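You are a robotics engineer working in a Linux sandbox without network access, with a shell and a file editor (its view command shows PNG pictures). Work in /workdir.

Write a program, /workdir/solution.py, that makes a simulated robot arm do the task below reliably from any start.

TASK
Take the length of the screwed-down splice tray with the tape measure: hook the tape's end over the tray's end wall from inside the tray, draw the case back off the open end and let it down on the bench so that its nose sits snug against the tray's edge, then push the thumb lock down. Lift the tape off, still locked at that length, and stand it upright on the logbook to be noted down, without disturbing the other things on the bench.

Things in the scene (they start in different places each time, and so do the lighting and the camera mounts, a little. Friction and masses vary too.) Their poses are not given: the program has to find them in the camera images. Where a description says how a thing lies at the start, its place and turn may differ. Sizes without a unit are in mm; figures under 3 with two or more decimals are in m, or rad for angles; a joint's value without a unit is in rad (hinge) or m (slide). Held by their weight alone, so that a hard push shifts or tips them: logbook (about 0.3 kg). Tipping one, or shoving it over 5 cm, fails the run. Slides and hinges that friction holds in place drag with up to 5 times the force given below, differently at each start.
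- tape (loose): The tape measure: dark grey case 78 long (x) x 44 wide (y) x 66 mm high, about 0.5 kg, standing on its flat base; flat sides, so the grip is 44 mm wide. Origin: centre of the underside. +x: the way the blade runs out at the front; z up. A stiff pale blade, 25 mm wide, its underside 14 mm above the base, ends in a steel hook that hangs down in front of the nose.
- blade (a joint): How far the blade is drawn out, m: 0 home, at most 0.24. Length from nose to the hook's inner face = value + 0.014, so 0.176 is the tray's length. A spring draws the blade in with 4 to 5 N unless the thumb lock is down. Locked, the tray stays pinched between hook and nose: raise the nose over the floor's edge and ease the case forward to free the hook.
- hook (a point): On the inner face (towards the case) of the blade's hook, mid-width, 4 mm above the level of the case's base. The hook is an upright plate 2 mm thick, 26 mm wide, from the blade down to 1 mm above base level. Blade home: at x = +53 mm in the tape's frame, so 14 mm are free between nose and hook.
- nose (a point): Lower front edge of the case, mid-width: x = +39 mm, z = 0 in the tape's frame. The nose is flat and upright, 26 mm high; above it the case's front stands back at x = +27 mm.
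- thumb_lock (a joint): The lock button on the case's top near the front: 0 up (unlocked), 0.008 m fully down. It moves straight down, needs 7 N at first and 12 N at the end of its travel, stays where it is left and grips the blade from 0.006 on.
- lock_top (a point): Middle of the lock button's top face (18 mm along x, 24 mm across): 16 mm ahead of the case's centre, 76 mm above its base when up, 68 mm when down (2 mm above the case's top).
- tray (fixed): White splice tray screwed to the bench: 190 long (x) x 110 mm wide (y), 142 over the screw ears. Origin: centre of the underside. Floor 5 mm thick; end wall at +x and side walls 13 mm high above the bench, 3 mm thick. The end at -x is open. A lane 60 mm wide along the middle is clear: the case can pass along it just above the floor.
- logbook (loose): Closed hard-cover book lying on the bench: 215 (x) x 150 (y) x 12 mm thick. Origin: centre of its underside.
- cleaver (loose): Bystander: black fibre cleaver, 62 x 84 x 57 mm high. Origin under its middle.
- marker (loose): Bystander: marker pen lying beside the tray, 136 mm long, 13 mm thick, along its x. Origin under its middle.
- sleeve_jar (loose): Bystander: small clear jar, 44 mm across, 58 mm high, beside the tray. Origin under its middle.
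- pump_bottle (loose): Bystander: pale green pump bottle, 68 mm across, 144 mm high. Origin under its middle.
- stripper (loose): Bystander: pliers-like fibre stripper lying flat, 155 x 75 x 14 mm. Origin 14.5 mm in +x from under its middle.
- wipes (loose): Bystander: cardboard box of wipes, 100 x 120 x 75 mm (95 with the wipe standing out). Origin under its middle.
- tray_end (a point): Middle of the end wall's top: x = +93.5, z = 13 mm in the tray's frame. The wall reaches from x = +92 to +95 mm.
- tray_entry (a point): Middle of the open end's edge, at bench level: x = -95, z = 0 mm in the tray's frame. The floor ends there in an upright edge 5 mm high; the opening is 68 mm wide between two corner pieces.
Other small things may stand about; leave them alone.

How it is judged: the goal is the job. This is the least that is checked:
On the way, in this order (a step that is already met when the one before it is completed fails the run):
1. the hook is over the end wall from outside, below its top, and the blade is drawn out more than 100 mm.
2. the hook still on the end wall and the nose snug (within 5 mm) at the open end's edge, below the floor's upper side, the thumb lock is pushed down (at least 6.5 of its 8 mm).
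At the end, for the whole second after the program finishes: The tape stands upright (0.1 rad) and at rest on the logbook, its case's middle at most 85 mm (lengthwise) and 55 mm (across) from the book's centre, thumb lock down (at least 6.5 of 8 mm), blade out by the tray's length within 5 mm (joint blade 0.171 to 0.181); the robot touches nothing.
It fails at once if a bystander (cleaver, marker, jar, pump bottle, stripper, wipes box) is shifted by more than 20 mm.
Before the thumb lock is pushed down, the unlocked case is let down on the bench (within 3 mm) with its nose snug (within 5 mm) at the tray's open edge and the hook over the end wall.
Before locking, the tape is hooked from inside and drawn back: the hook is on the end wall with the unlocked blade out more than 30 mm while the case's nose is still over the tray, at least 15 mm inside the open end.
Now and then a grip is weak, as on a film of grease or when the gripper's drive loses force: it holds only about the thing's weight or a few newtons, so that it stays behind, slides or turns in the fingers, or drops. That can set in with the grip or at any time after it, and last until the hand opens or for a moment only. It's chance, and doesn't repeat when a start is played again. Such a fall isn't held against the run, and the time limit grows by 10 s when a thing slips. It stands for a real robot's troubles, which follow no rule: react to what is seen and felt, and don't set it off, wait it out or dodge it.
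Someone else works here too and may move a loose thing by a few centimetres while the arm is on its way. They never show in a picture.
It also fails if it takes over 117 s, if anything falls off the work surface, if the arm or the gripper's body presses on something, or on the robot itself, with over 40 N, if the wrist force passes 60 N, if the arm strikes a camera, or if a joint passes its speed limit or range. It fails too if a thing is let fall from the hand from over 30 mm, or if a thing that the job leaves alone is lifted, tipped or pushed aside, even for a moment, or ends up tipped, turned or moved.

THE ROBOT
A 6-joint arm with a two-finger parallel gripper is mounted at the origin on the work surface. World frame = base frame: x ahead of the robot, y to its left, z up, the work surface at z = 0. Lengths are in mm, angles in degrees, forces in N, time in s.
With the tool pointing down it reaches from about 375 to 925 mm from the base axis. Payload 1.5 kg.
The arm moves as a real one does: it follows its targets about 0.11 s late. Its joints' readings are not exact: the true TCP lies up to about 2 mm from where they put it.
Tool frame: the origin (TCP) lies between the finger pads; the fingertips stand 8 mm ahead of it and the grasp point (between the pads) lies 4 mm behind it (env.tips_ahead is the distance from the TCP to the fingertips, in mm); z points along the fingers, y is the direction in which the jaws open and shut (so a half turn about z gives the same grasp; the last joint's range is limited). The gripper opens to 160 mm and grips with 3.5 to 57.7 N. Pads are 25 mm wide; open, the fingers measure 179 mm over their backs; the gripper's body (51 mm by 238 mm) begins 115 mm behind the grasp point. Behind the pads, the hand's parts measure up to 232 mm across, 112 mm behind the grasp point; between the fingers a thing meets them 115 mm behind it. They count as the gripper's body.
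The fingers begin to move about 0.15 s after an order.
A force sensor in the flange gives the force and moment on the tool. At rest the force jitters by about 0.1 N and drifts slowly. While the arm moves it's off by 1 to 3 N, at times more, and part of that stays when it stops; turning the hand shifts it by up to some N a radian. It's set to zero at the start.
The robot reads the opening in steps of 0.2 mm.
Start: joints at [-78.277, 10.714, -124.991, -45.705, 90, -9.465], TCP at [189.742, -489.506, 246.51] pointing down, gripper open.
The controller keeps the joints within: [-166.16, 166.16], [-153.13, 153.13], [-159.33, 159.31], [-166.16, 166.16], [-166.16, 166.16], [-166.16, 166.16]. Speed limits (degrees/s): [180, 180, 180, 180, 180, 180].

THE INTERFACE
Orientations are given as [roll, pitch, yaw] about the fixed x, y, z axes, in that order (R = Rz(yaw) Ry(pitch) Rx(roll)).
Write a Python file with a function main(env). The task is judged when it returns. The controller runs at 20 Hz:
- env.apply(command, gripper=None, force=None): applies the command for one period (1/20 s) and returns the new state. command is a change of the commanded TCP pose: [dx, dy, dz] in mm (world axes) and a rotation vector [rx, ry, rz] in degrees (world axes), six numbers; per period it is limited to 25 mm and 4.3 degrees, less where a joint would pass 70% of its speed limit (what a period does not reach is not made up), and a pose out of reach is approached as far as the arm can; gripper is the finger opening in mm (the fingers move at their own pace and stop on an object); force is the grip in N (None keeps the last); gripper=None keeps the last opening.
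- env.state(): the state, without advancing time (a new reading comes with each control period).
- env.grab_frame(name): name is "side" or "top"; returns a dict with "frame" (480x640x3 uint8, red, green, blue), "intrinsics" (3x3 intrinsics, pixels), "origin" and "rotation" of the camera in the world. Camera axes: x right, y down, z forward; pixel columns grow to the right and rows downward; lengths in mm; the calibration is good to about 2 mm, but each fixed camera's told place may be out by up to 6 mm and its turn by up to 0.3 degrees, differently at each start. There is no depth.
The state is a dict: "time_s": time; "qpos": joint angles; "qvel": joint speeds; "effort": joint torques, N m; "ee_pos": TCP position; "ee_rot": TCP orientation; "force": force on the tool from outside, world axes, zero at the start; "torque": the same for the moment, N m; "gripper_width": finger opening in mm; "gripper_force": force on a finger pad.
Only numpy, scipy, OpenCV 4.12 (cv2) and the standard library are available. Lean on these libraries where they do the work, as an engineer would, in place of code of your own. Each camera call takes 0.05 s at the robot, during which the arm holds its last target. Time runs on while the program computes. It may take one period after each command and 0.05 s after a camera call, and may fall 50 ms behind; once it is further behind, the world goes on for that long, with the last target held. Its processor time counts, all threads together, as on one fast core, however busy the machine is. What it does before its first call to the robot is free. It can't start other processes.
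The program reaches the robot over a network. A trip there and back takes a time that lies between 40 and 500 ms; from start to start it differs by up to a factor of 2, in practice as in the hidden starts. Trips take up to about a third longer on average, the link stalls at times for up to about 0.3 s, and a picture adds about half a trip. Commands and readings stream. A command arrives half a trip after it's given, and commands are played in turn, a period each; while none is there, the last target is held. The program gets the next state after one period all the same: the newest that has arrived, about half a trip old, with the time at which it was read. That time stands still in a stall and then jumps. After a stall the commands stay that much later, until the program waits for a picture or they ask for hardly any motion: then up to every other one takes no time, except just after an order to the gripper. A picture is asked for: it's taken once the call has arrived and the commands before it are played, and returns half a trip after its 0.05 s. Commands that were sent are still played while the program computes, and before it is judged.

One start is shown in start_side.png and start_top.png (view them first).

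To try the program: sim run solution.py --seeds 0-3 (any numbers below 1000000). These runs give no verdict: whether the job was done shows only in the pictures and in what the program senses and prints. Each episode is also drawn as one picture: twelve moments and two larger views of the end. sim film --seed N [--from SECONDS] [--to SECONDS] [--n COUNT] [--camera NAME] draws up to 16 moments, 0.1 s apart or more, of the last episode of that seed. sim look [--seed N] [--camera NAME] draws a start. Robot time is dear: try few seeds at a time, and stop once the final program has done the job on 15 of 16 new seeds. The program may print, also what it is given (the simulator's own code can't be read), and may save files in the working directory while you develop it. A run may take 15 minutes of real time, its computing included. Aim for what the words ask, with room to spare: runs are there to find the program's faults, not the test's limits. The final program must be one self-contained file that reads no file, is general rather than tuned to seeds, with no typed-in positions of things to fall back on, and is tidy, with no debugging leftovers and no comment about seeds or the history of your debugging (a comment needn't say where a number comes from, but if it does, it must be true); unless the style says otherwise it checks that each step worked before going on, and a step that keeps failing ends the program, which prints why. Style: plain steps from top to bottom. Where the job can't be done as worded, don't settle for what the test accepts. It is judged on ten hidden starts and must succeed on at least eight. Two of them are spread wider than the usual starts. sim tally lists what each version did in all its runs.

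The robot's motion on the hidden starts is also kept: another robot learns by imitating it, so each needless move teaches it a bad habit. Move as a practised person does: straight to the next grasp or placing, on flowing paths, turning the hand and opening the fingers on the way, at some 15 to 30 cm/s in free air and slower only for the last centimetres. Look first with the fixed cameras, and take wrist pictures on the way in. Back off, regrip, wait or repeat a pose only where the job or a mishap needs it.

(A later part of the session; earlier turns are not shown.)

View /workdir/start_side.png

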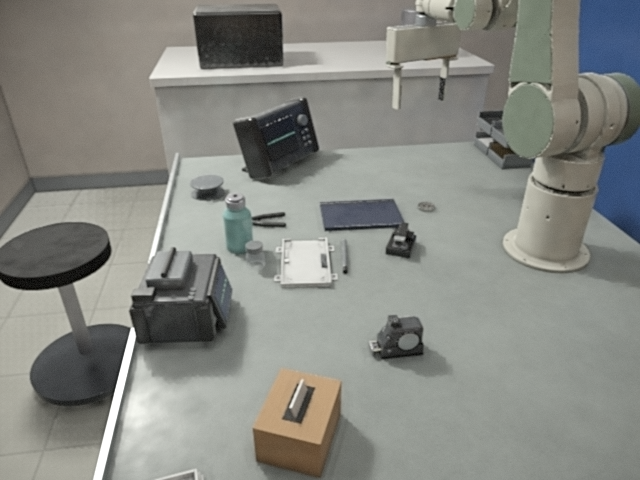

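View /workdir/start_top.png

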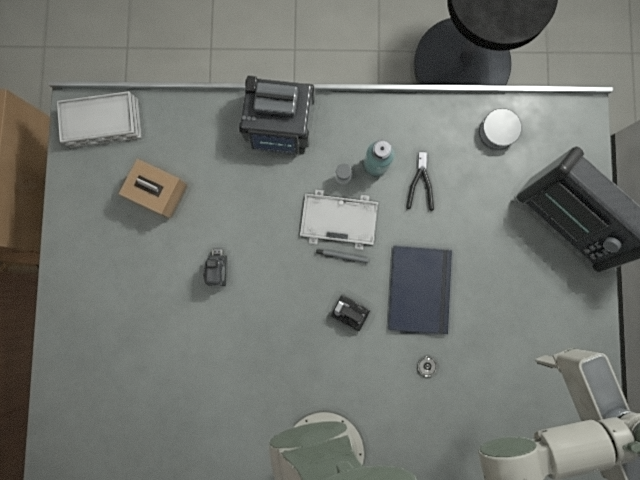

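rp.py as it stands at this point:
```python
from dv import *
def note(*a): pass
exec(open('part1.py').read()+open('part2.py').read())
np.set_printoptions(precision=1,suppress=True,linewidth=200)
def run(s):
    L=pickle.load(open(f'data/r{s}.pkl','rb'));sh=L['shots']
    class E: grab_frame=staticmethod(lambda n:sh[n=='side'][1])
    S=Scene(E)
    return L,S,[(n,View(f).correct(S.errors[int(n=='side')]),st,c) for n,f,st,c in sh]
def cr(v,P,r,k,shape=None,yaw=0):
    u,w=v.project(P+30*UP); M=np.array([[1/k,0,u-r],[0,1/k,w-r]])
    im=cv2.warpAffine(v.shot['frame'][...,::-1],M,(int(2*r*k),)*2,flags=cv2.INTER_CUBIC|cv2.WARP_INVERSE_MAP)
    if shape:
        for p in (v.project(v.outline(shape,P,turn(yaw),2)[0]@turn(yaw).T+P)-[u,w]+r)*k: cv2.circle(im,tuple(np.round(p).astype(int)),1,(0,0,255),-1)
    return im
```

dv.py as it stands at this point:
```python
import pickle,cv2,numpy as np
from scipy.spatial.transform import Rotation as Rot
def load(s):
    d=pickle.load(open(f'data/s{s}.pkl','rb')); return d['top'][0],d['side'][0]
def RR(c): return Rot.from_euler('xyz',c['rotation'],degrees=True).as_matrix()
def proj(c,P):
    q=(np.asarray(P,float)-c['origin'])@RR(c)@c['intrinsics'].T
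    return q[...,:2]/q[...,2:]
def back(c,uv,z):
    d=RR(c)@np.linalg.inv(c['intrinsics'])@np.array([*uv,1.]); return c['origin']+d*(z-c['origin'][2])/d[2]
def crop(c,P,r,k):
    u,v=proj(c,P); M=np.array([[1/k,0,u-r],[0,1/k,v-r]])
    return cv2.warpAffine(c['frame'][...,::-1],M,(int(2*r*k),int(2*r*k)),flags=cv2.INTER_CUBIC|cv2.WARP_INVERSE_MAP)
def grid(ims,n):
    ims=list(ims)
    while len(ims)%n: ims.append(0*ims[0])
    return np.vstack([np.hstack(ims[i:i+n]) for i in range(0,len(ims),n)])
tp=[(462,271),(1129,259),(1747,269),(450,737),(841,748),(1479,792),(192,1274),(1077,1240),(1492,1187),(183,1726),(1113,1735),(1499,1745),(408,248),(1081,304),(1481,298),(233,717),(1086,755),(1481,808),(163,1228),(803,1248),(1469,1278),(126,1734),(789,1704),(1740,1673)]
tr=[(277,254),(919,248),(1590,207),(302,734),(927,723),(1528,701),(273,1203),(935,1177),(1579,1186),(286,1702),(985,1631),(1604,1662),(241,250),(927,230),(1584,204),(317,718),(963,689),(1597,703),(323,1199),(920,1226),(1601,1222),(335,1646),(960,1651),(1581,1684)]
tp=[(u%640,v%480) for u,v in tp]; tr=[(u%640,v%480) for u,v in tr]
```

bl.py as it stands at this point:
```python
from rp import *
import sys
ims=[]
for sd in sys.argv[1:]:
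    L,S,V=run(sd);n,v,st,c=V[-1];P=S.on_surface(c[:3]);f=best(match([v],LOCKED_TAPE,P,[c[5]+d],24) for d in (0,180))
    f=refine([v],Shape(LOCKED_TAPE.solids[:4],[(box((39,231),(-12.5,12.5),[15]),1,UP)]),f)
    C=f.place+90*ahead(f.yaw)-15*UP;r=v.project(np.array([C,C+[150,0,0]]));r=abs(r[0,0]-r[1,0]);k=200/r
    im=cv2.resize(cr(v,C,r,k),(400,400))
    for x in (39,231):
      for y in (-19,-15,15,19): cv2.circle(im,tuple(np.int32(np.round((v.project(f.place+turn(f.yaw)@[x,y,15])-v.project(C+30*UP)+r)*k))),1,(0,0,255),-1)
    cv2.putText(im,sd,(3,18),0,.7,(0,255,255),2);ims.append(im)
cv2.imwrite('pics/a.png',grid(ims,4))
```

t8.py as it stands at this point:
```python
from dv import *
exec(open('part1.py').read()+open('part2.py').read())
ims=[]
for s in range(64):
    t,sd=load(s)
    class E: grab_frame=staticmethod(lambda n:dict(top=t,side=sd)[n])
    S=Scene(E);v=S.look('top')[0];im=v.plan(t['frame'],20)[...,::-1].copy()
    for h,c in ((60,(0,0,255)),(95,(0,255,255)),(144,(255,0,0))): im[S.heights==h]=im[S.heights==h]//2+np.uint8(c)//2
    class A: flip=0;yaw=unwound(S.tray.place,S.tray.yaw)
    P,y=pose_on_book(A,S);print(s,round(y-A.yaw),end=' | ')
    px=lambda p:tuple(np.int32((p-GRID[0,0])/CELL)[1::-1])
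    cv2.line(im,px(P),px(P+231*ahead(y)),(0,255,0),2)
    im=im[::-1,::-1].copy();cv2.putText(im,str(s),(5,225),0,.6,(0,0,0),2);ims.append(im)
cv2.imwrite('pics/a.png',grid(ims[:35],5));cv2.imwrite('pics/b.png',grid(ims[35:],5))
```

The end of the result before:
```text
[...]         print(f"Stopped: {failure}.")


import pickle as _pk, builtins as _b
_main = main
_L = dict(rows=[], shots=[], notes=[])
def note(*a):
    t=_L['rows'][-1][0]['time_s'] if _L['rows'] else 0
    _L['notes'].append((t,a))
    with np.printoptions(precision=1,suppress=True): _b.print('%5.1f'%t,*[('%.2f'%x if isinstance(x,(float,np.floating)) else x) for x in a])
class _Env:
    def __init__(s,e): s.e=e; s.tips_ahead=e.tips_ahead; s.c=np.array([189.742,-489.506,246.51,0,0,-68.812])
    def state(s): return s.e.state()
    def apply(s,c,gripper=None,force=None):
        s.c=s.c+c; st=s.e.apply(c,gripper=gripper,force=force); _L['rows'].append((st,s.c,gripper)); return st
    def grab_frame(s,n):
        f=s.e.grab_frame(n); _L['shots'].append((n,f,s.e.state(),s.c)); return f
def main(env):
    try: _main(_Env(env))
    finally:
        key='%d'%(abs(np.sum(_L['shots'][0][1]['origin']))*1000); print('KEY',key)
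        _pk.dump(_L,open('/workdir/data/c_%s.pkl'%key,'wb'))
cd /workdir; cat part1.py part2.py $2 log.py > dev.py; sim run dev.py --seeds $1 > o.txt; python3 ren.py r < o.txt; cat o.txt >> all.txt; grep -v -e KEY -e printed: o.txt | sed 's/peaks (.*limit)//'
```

```bash
cd /workdir; cat dv.py; cat > t20.py <<'E'
from rp import *
import sys
def scene(s):
    if s>=100:
        L,S,V=run(s); return S,V[0][1],V[1][1]
    d=pickle.load(open(f'data/s{s}.pkl','rb'))
    class E: grab_frame=staticmethod(lambda n:d[n])
    S=Scene(E); return (S,*S.look('top','side'))
def rect(S,v,z=8,k=1.0):
    xs=np.arange(-300,-60,1/k); ys=np.arange(100,-100,-1/k)
    P=np.stack([*np.meshgrid(xs,ys),np.full((len(ys),len(xs)),z)],-1)@turn(S.tray.yaw).T+S.tray.place
    im=cv2.remap(np.ascontiguousarray(v.shot['frame'][...,::-1]),v.project(P).astype(np.float32),None,cv2.INTER_CUBIC)
    cv2.rectangle(im,(int(127*k),int(78*k)),(int(205*k),int(122*k)),(0,255,0),1)
    return im
if __name__=='__main__':
    ims=[];C={}
    for s in [*range(64),*range(100,116)]:
        try: S,t,sd=scene(s)
        except Exception as e: print(s,e); continue
        im=rect(S,t); cv2.putText(im,str(s),(2,14),0,.5,(0,0,255),1); ims.append(im)
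    while len(ims)%8: ims.append(ims[0]*0)
    R=[np.hstack(ims[i:i+8]) for i in range(0,len(ims),8)]
    cv2.imwrite('pics/a.png',np.vstack(R[:5]));cv2.imwrite('pics/b.png',np.vstack(R[5:]))
E
python3 t20.py
```

View /workdir/pics/a.png

View /workdir/pics/b.png

```text
import pickle,cv2,numpy as np
from scipy.spatial.transform import Rotation as Rot
def load(s):
    d=pickle.load(open(f'data/s{s}.pkl','rb')); return d['top'][0],d['side'][0]
def RR(c): return Rot.from_euler('xyz',c['rotation'],degrees=True).as_matrix()
def proj(c,P):
    q=(np.asarray(P,float)-c['origin'])@RR(c)@c['intrinsics'].T
    return q[...,:2]/q[...,2:]
def back(c,uv,z):
    d=RR(c)@np.linalg.inv(c['intrinsics'])@np.array([*uv,1.]); return c['origin']+d*(z-c['origin'][2])/d[2]
def crop(c,P,r,k):
    u,v=proj(c,P); M=np.array([[1/k,0,u-r],[0,1/k,v-r]])
    return cv2.warpAffine(c['frame'][...,::-1],M,(int(2*r*k),int(2*r*k)),flags=cv2.INTER_CUBIC|cv2.WARP_INVERSE_MAP)
def grid(ims,n):
    ims=list(ims)
    while len(ims)%n: ims.append(0*ims[0])
    return np.vstack([np.hstack(ims[i:i+n]) for i in range(0,len(ims),n)])
tp=[(462,271),(1129,259),(1747,269),(450,737),(841,748),(1479,792),(192,1274),(1077,1240),(1492,1187),(183,1726),(1113,1735),(1499,1745),(408,248),(1081,304),(1481,298),(233,717),(1086,755),(1481,808),(163,1228),(803,1248),(1469,1278),(126,1734),(789,1704),(1740,1673)]
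tr=[(277,254),(919,248),(1590,207),(302,734),(927,723),(1528,701),(273,1203),(935,1177),(1579,1186),(286,1702),(985,1631),(1604,1662),(241,250),(927,230),(1584,204),(317,718),(963,689),(1597,703),(323,1199),(920,1226),(1601,1222),(335,1646),(960,1651),(1581,1684)]
tp=[(u%640,v%480) for u,v in tp]; tr=[(u%640,v%480) for u,v in tr]
0 list indices must be integers or slices, not str
1 list indices must be integers or slices, not str
2 list indices must be integers or slices, not str
3 list indices must be integers or slices, not str
4 list indices must be integers or slices, not str
5 list indices must be integers or slices, not str
6 list indices must be integers or slices, not str
7 list indices must be integers or slices, not str
8 list indices must be integers or slices, not str
9 list indices must be integers or slices, not str
10 list indices must be integers or slices, not str
11 list indices must be integers or slices, not str
12 list indices must be integers or slices, not str
13 list indices must be integers or slices, not str
14 list indices must be integers or slices, not str
15 list indices must be integers or slices, not str
16 list indices must be integers or slices, not str
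17 list indices must be integers or slices, not str
18 list indices must be integers or slices, not str
19 list indices must be integers or slices, not str
20 list indices must be integers or slices, not str
21 list indices must be integers or slices, not str
22 list indices must be integers or slices, not str
23 list indices must be integers or slices, not str
24 list indices must be integers or slices, not str
25 list indices must be integers or slices, not str
26 list indices must be integers or slices, not str
27 list indices must be integers or slices, not str
28 list indices must be integers or slices, not str
29 list indices must be integers or slices, not str
30 list indices must be integers or slices, not str
31 list indices must be integers or slices, not str
32 list indices must be integers or slices, not str
33 list indices must be integers or slices, not str
34 list indices must be integers or slices, not str
35 list indices must be integers or slices, not str
36 list indices must be integers or slices, not str
37 list indices must be integers or slices, not str
38 list indices must be integers or slices, not str
39 list indices must be integers or slices, not str
40 list indices must be integers or slices, not str
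41 list indices must be integers or slices, not str
42 list indices must be integers or slices, not str
43 list indices must be integers or slices, not str
44 list indices must be integers or slices, not str
45 list indices must be integers or slices, not str
46 list indices must be integers or slices, not str
47 list indices must be integers or slices, not str
48 list indices must be integers or slices, not str
49 list indices must be integers or slices, not str
50 list indices must be integers or slices, not str
51 list indices must be integers or slices, not str
52 list indices must be integers or slices, not str
53 list indices must be integers or slices, not str
54 list indices must be integers or slices, not str
55 list indices must be integers or slices, not str
56 list indices must be integers or slices, not str
57 list indices must be integers or slices, not str
58 list indices must be integers or slices, not str
59 list indices must be integers or slices, not str
60 list indices must be integers or slices, not str
61 list indices must be integers or slices, not str
62 list indices must be integers or slices, not str
63 list indices must be integers or slices, not str
Traceback (most recent call last):
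  File "/workdir/t20.py", line 23, in <module>
    cv2.imwrite('pics/a.png',np.vstack(R[:5]));cv2.imwrite('pics/b.png',np.vstack(R[5:]))
                                                                        ~~~~~~~~~^^^^^^^
ValueError: need at least one array to concatenate
```

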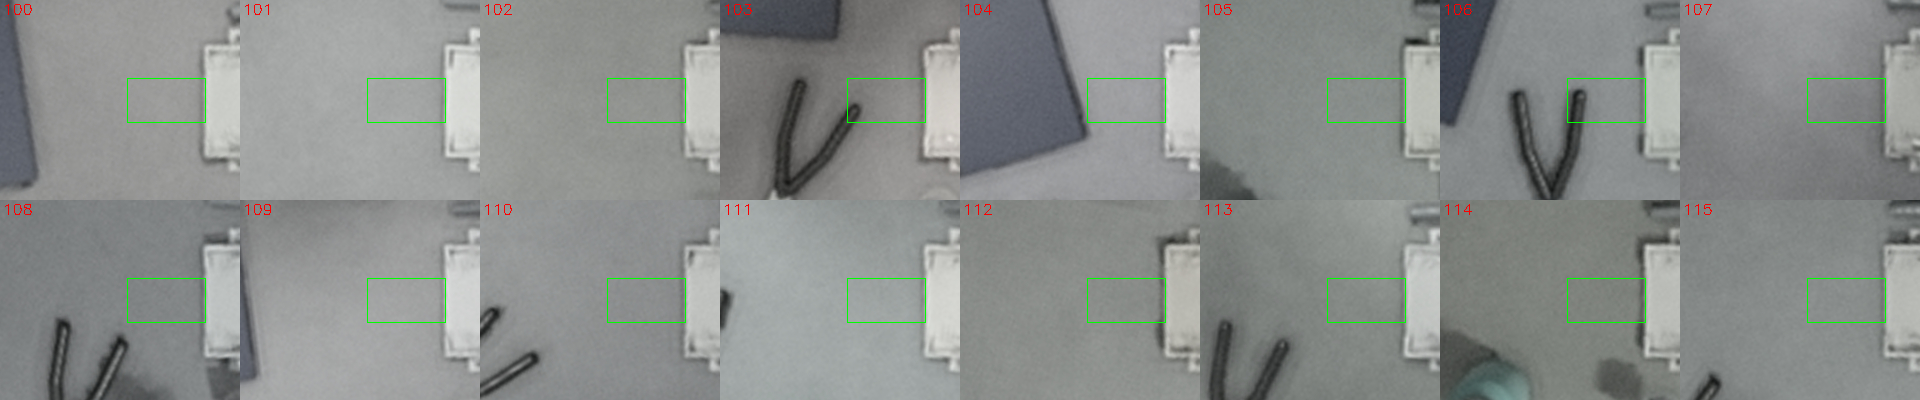

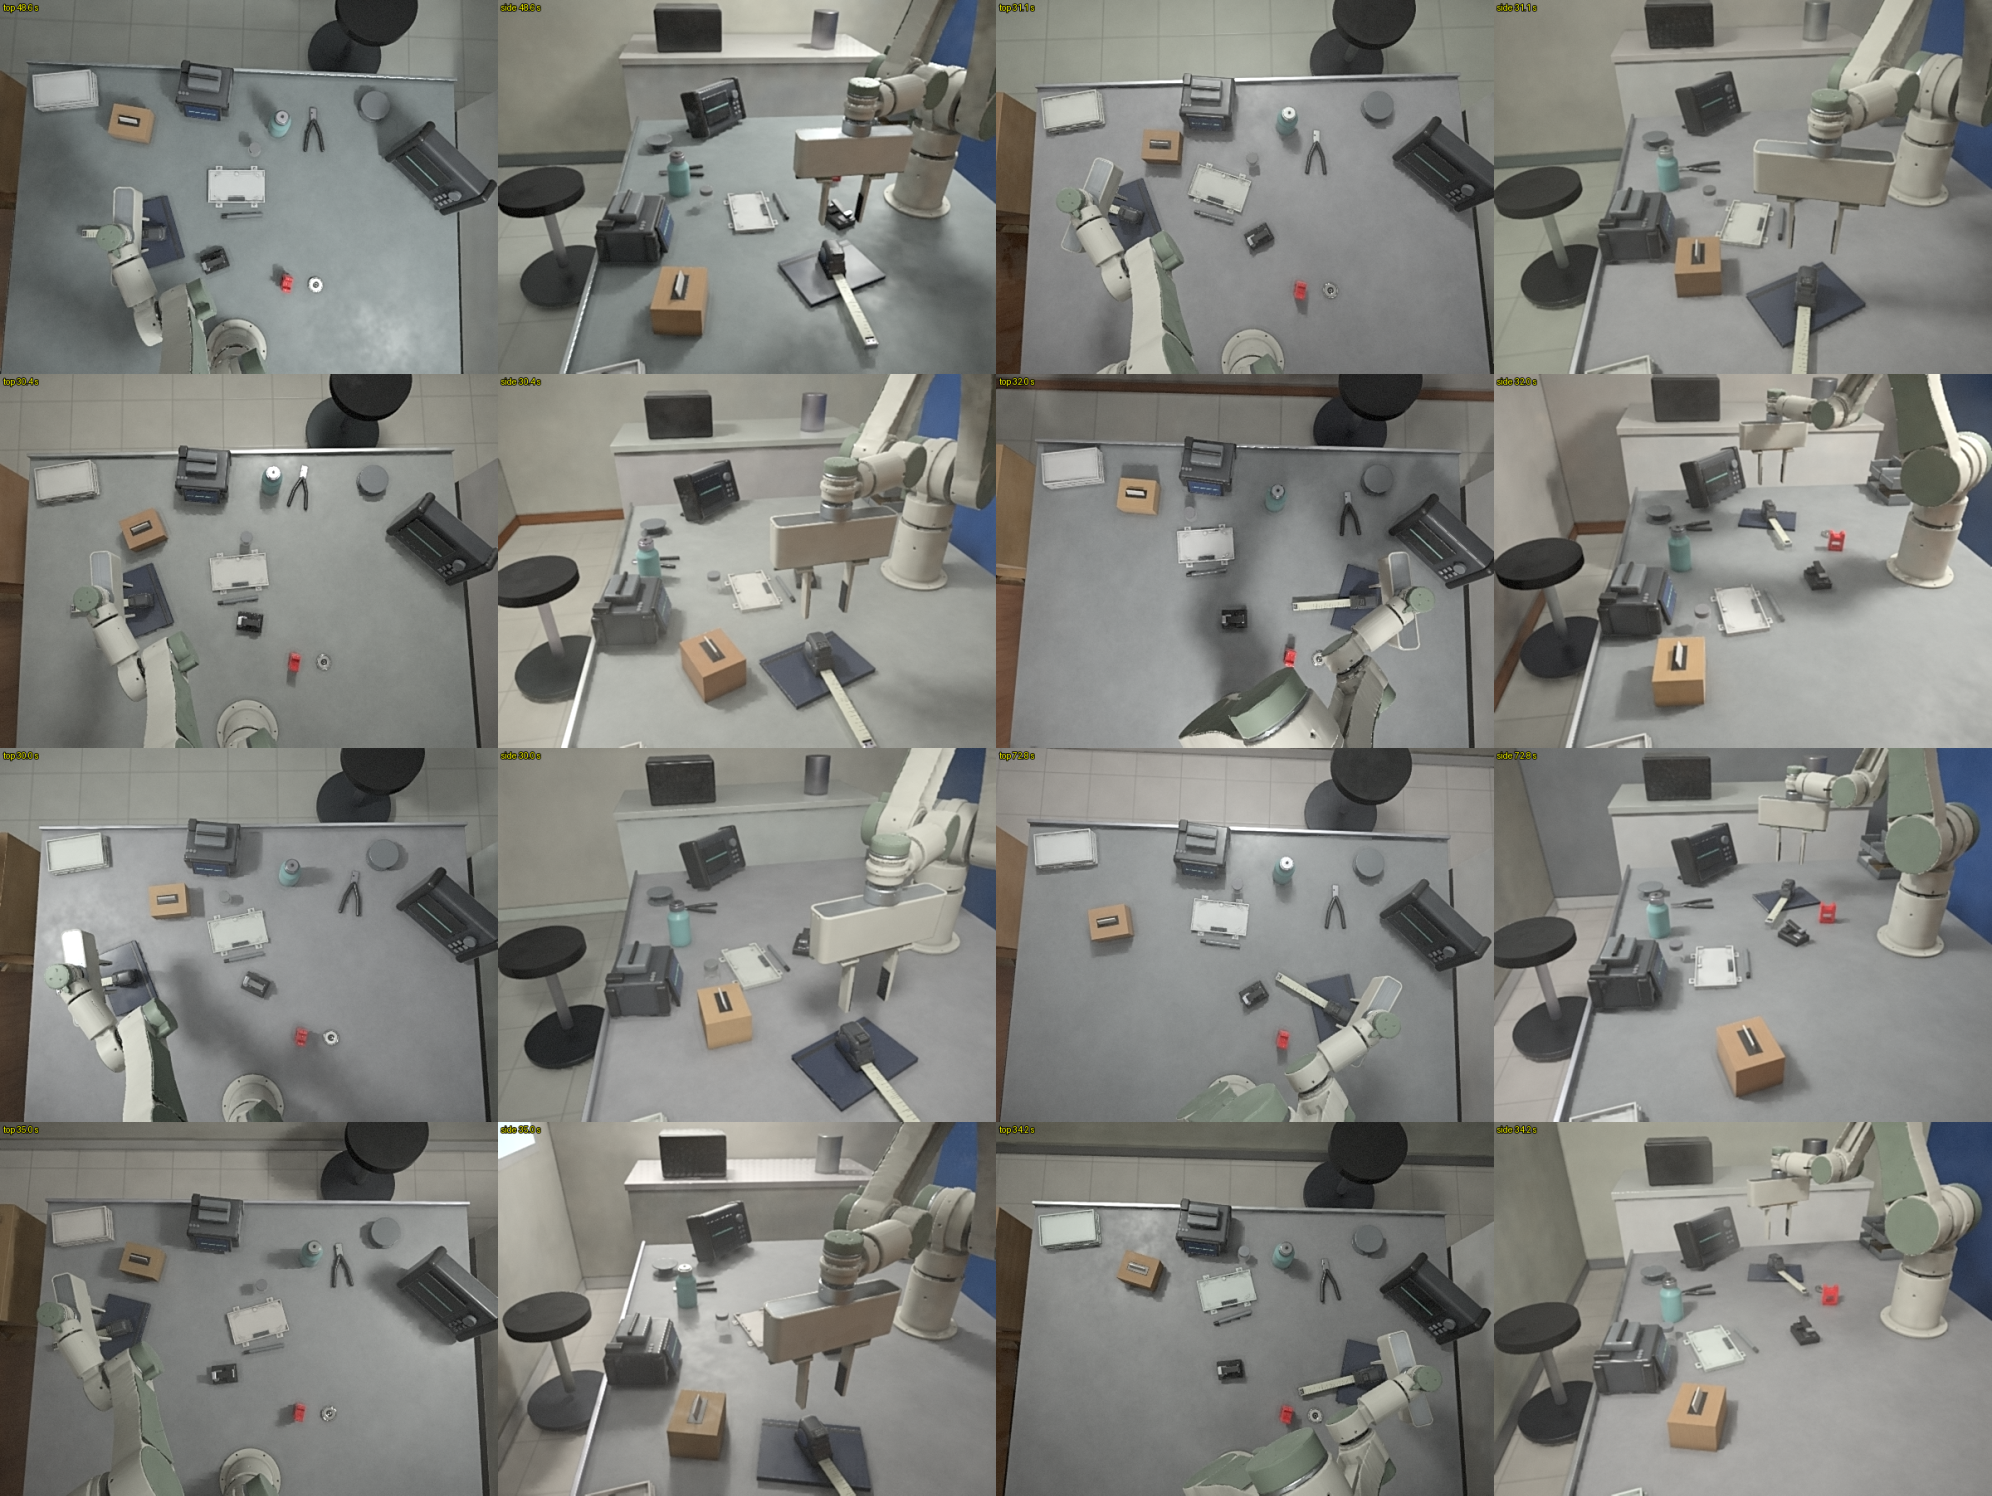

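```bash
cd /workdir; sed -i 's/lambda n:d\[n\])/lambda n:d[n][0])/' t20.py; python3 t20.py
```

View /workdir/pics/a.png

View /workdir/pics/b.png

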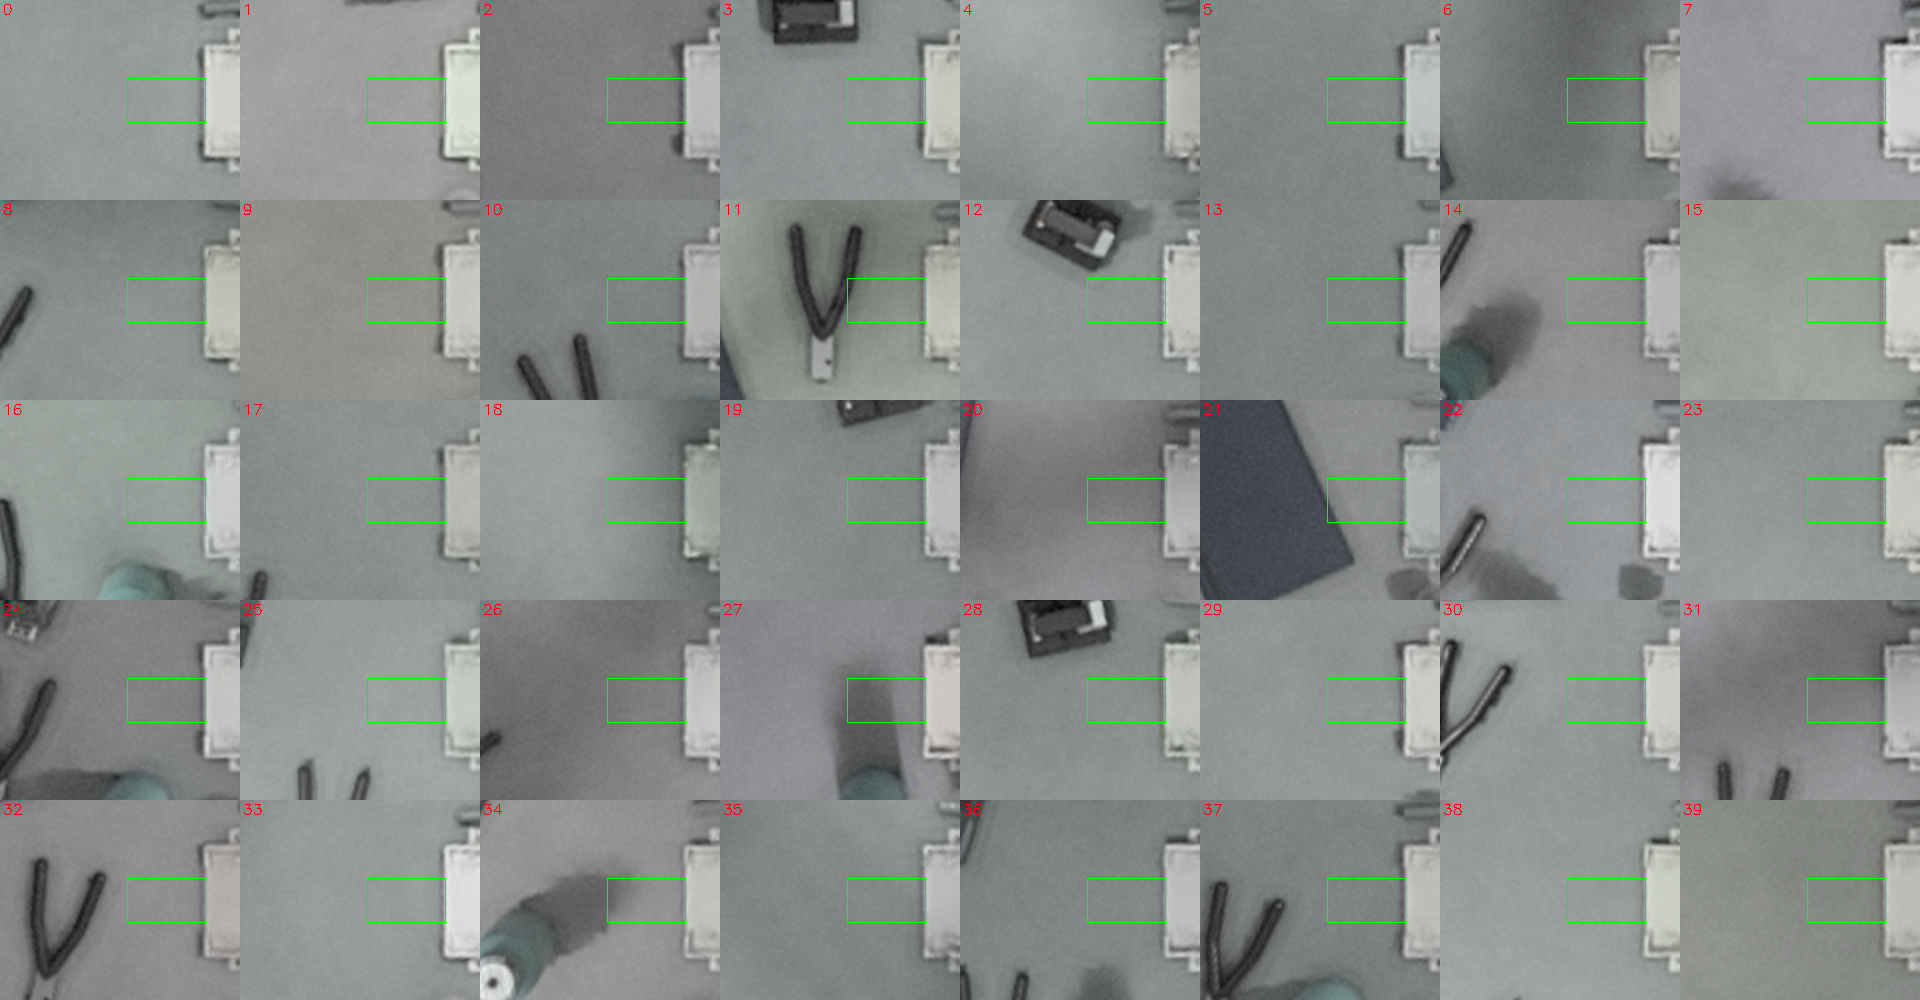

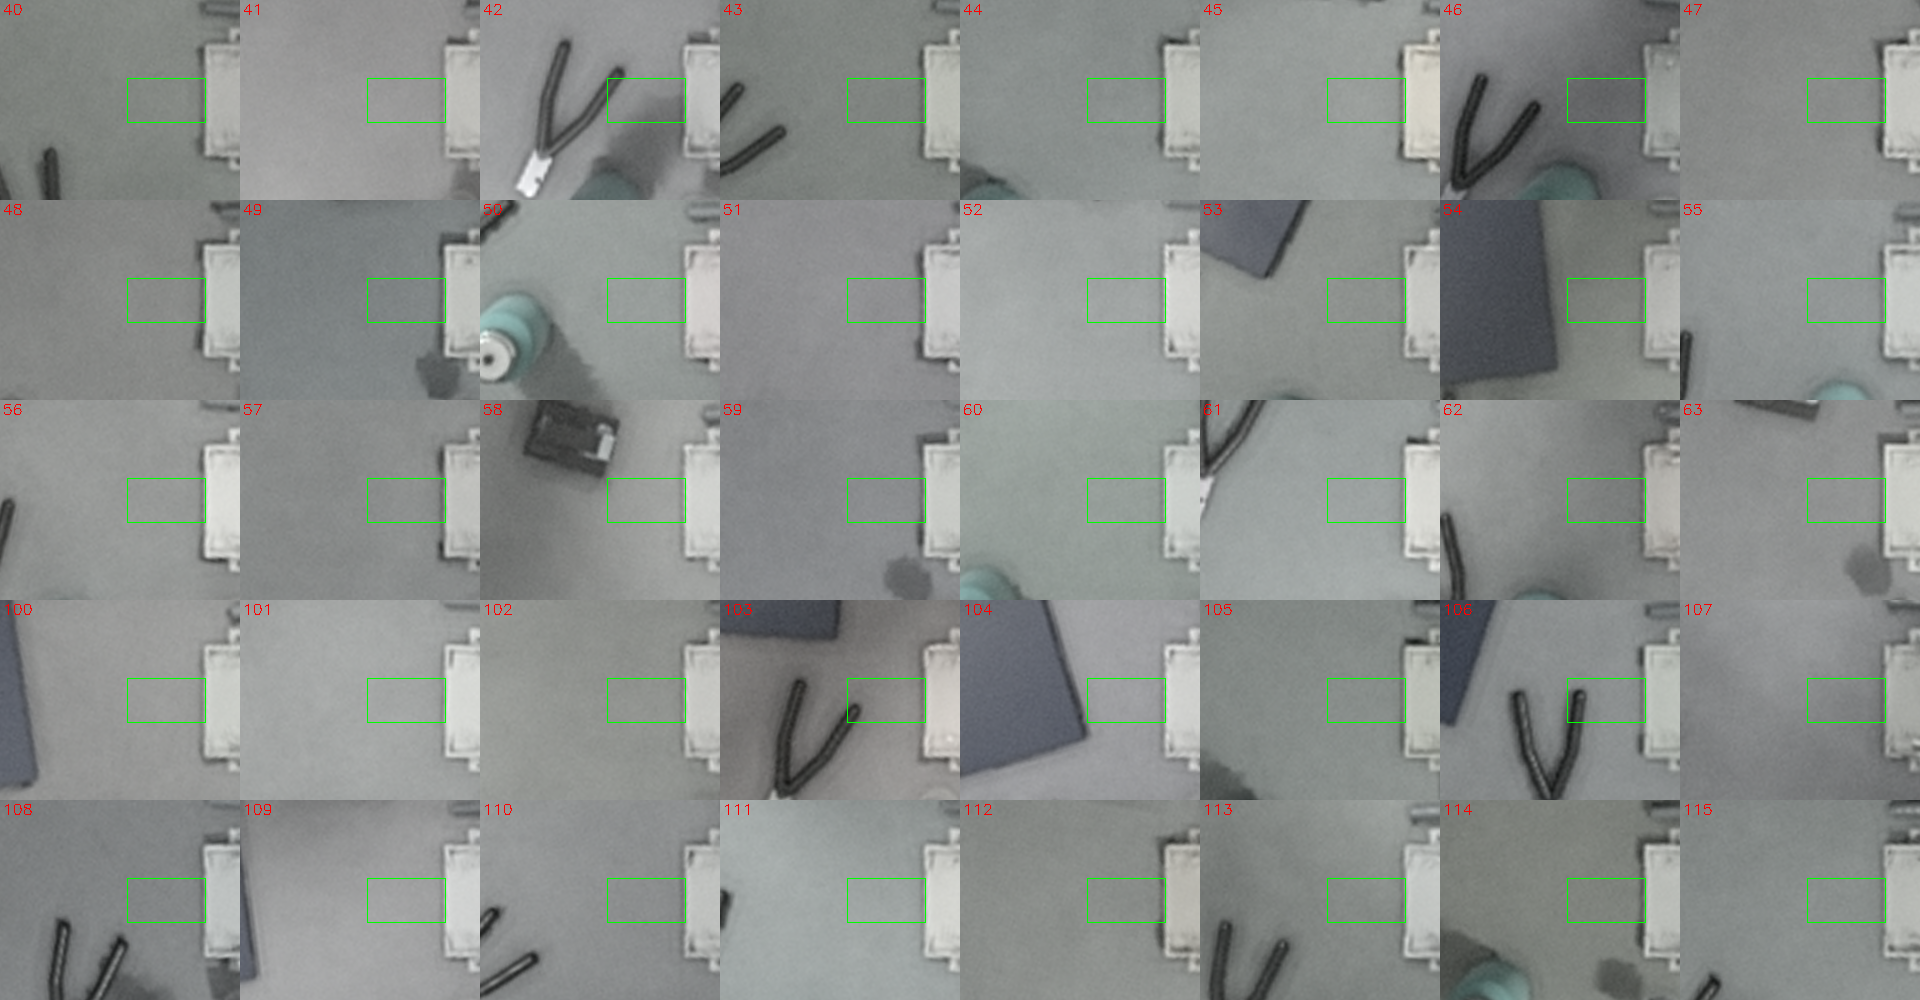

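```bash
cd /workdir; cat > t21.py <<'E'
from t20 import *
D={}
for s in [*range(64),*range(100,116)]:
    S,t,sd=scene(s)
    loc=np.stack(np.meshgrid(np.arange(-260,-104,1.),np.arange(-110,111,1.),[7.],indexing='ij'),-1)[:,:,0]
    P=loc@turn(S.tray.yaw).T+S.tray.place
    D[s]=(loc,[cv2.remap(v.shot['frame'],v.project(P).astype(np.float32),None,cv2.INTER_LINEAR) for v in (t,sd)],covers(S.book,116,83,P))
pickle.dump(D,open('data/seats.pkl','wb')); print(t.origin,sd.origin)
E
python3 t21.py; cat > t22.py <<'E'
from dv import *
D=pickle.load(open('data/seats.pkl','rb'));out=[];ims=[]
for s,(loc,(t,sd),book) in D.items():
    g=t.astype(np.float32).mean(2); r=g/np.percentile(g[~book],60); r[book]=1
    z=(loc[...,0]>-185)&(abs(loc[...,1])<30)
    out.append((round(float(r[z].min()),2),s))
    if r[(loc[...,0]>-200)&(abs(loc[...,1])<75)].min()<.72:
        v=t[...,::-1].copy(); v[r<.62]=(0,255,255); v[r<.55]=(0,140,255); v[r<.47]=(0,0,255)
        im=np.hstack([np.rot90(x) for x in (v,sd[...,::-1])]).copy(); cv2.putText(im,str(s),(2,14),0,.5,(255,0,0),2); ims.append(im)
print(sorted(out)[:24]); cv2.imwrite('pics/a.png',grid(ims,6))
E
python3 t22.py
```

View /workdir/pics/a.png

```text
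[ 367.6  -10.4 1307.2] [708.4 983.9 683.5]
[(0.2, 106), (0.28, 11), (0.32, 103), (0.37, 42), (0.45, 58), (0.62, 27), (0.63, 34), (0.65, 12), (0.75, 18), (0.78, 31), (0.78, 112), (0.8, 107), (0.82, 54), (0.83, 20), (0.83, 47), (0.85, 114), (0.86, 4), (0.87, 6), (0.87, 46), (0.87, 48), (0.87, 62), (0.88, 51), (0.88, 104), (0.89, 59)]
```

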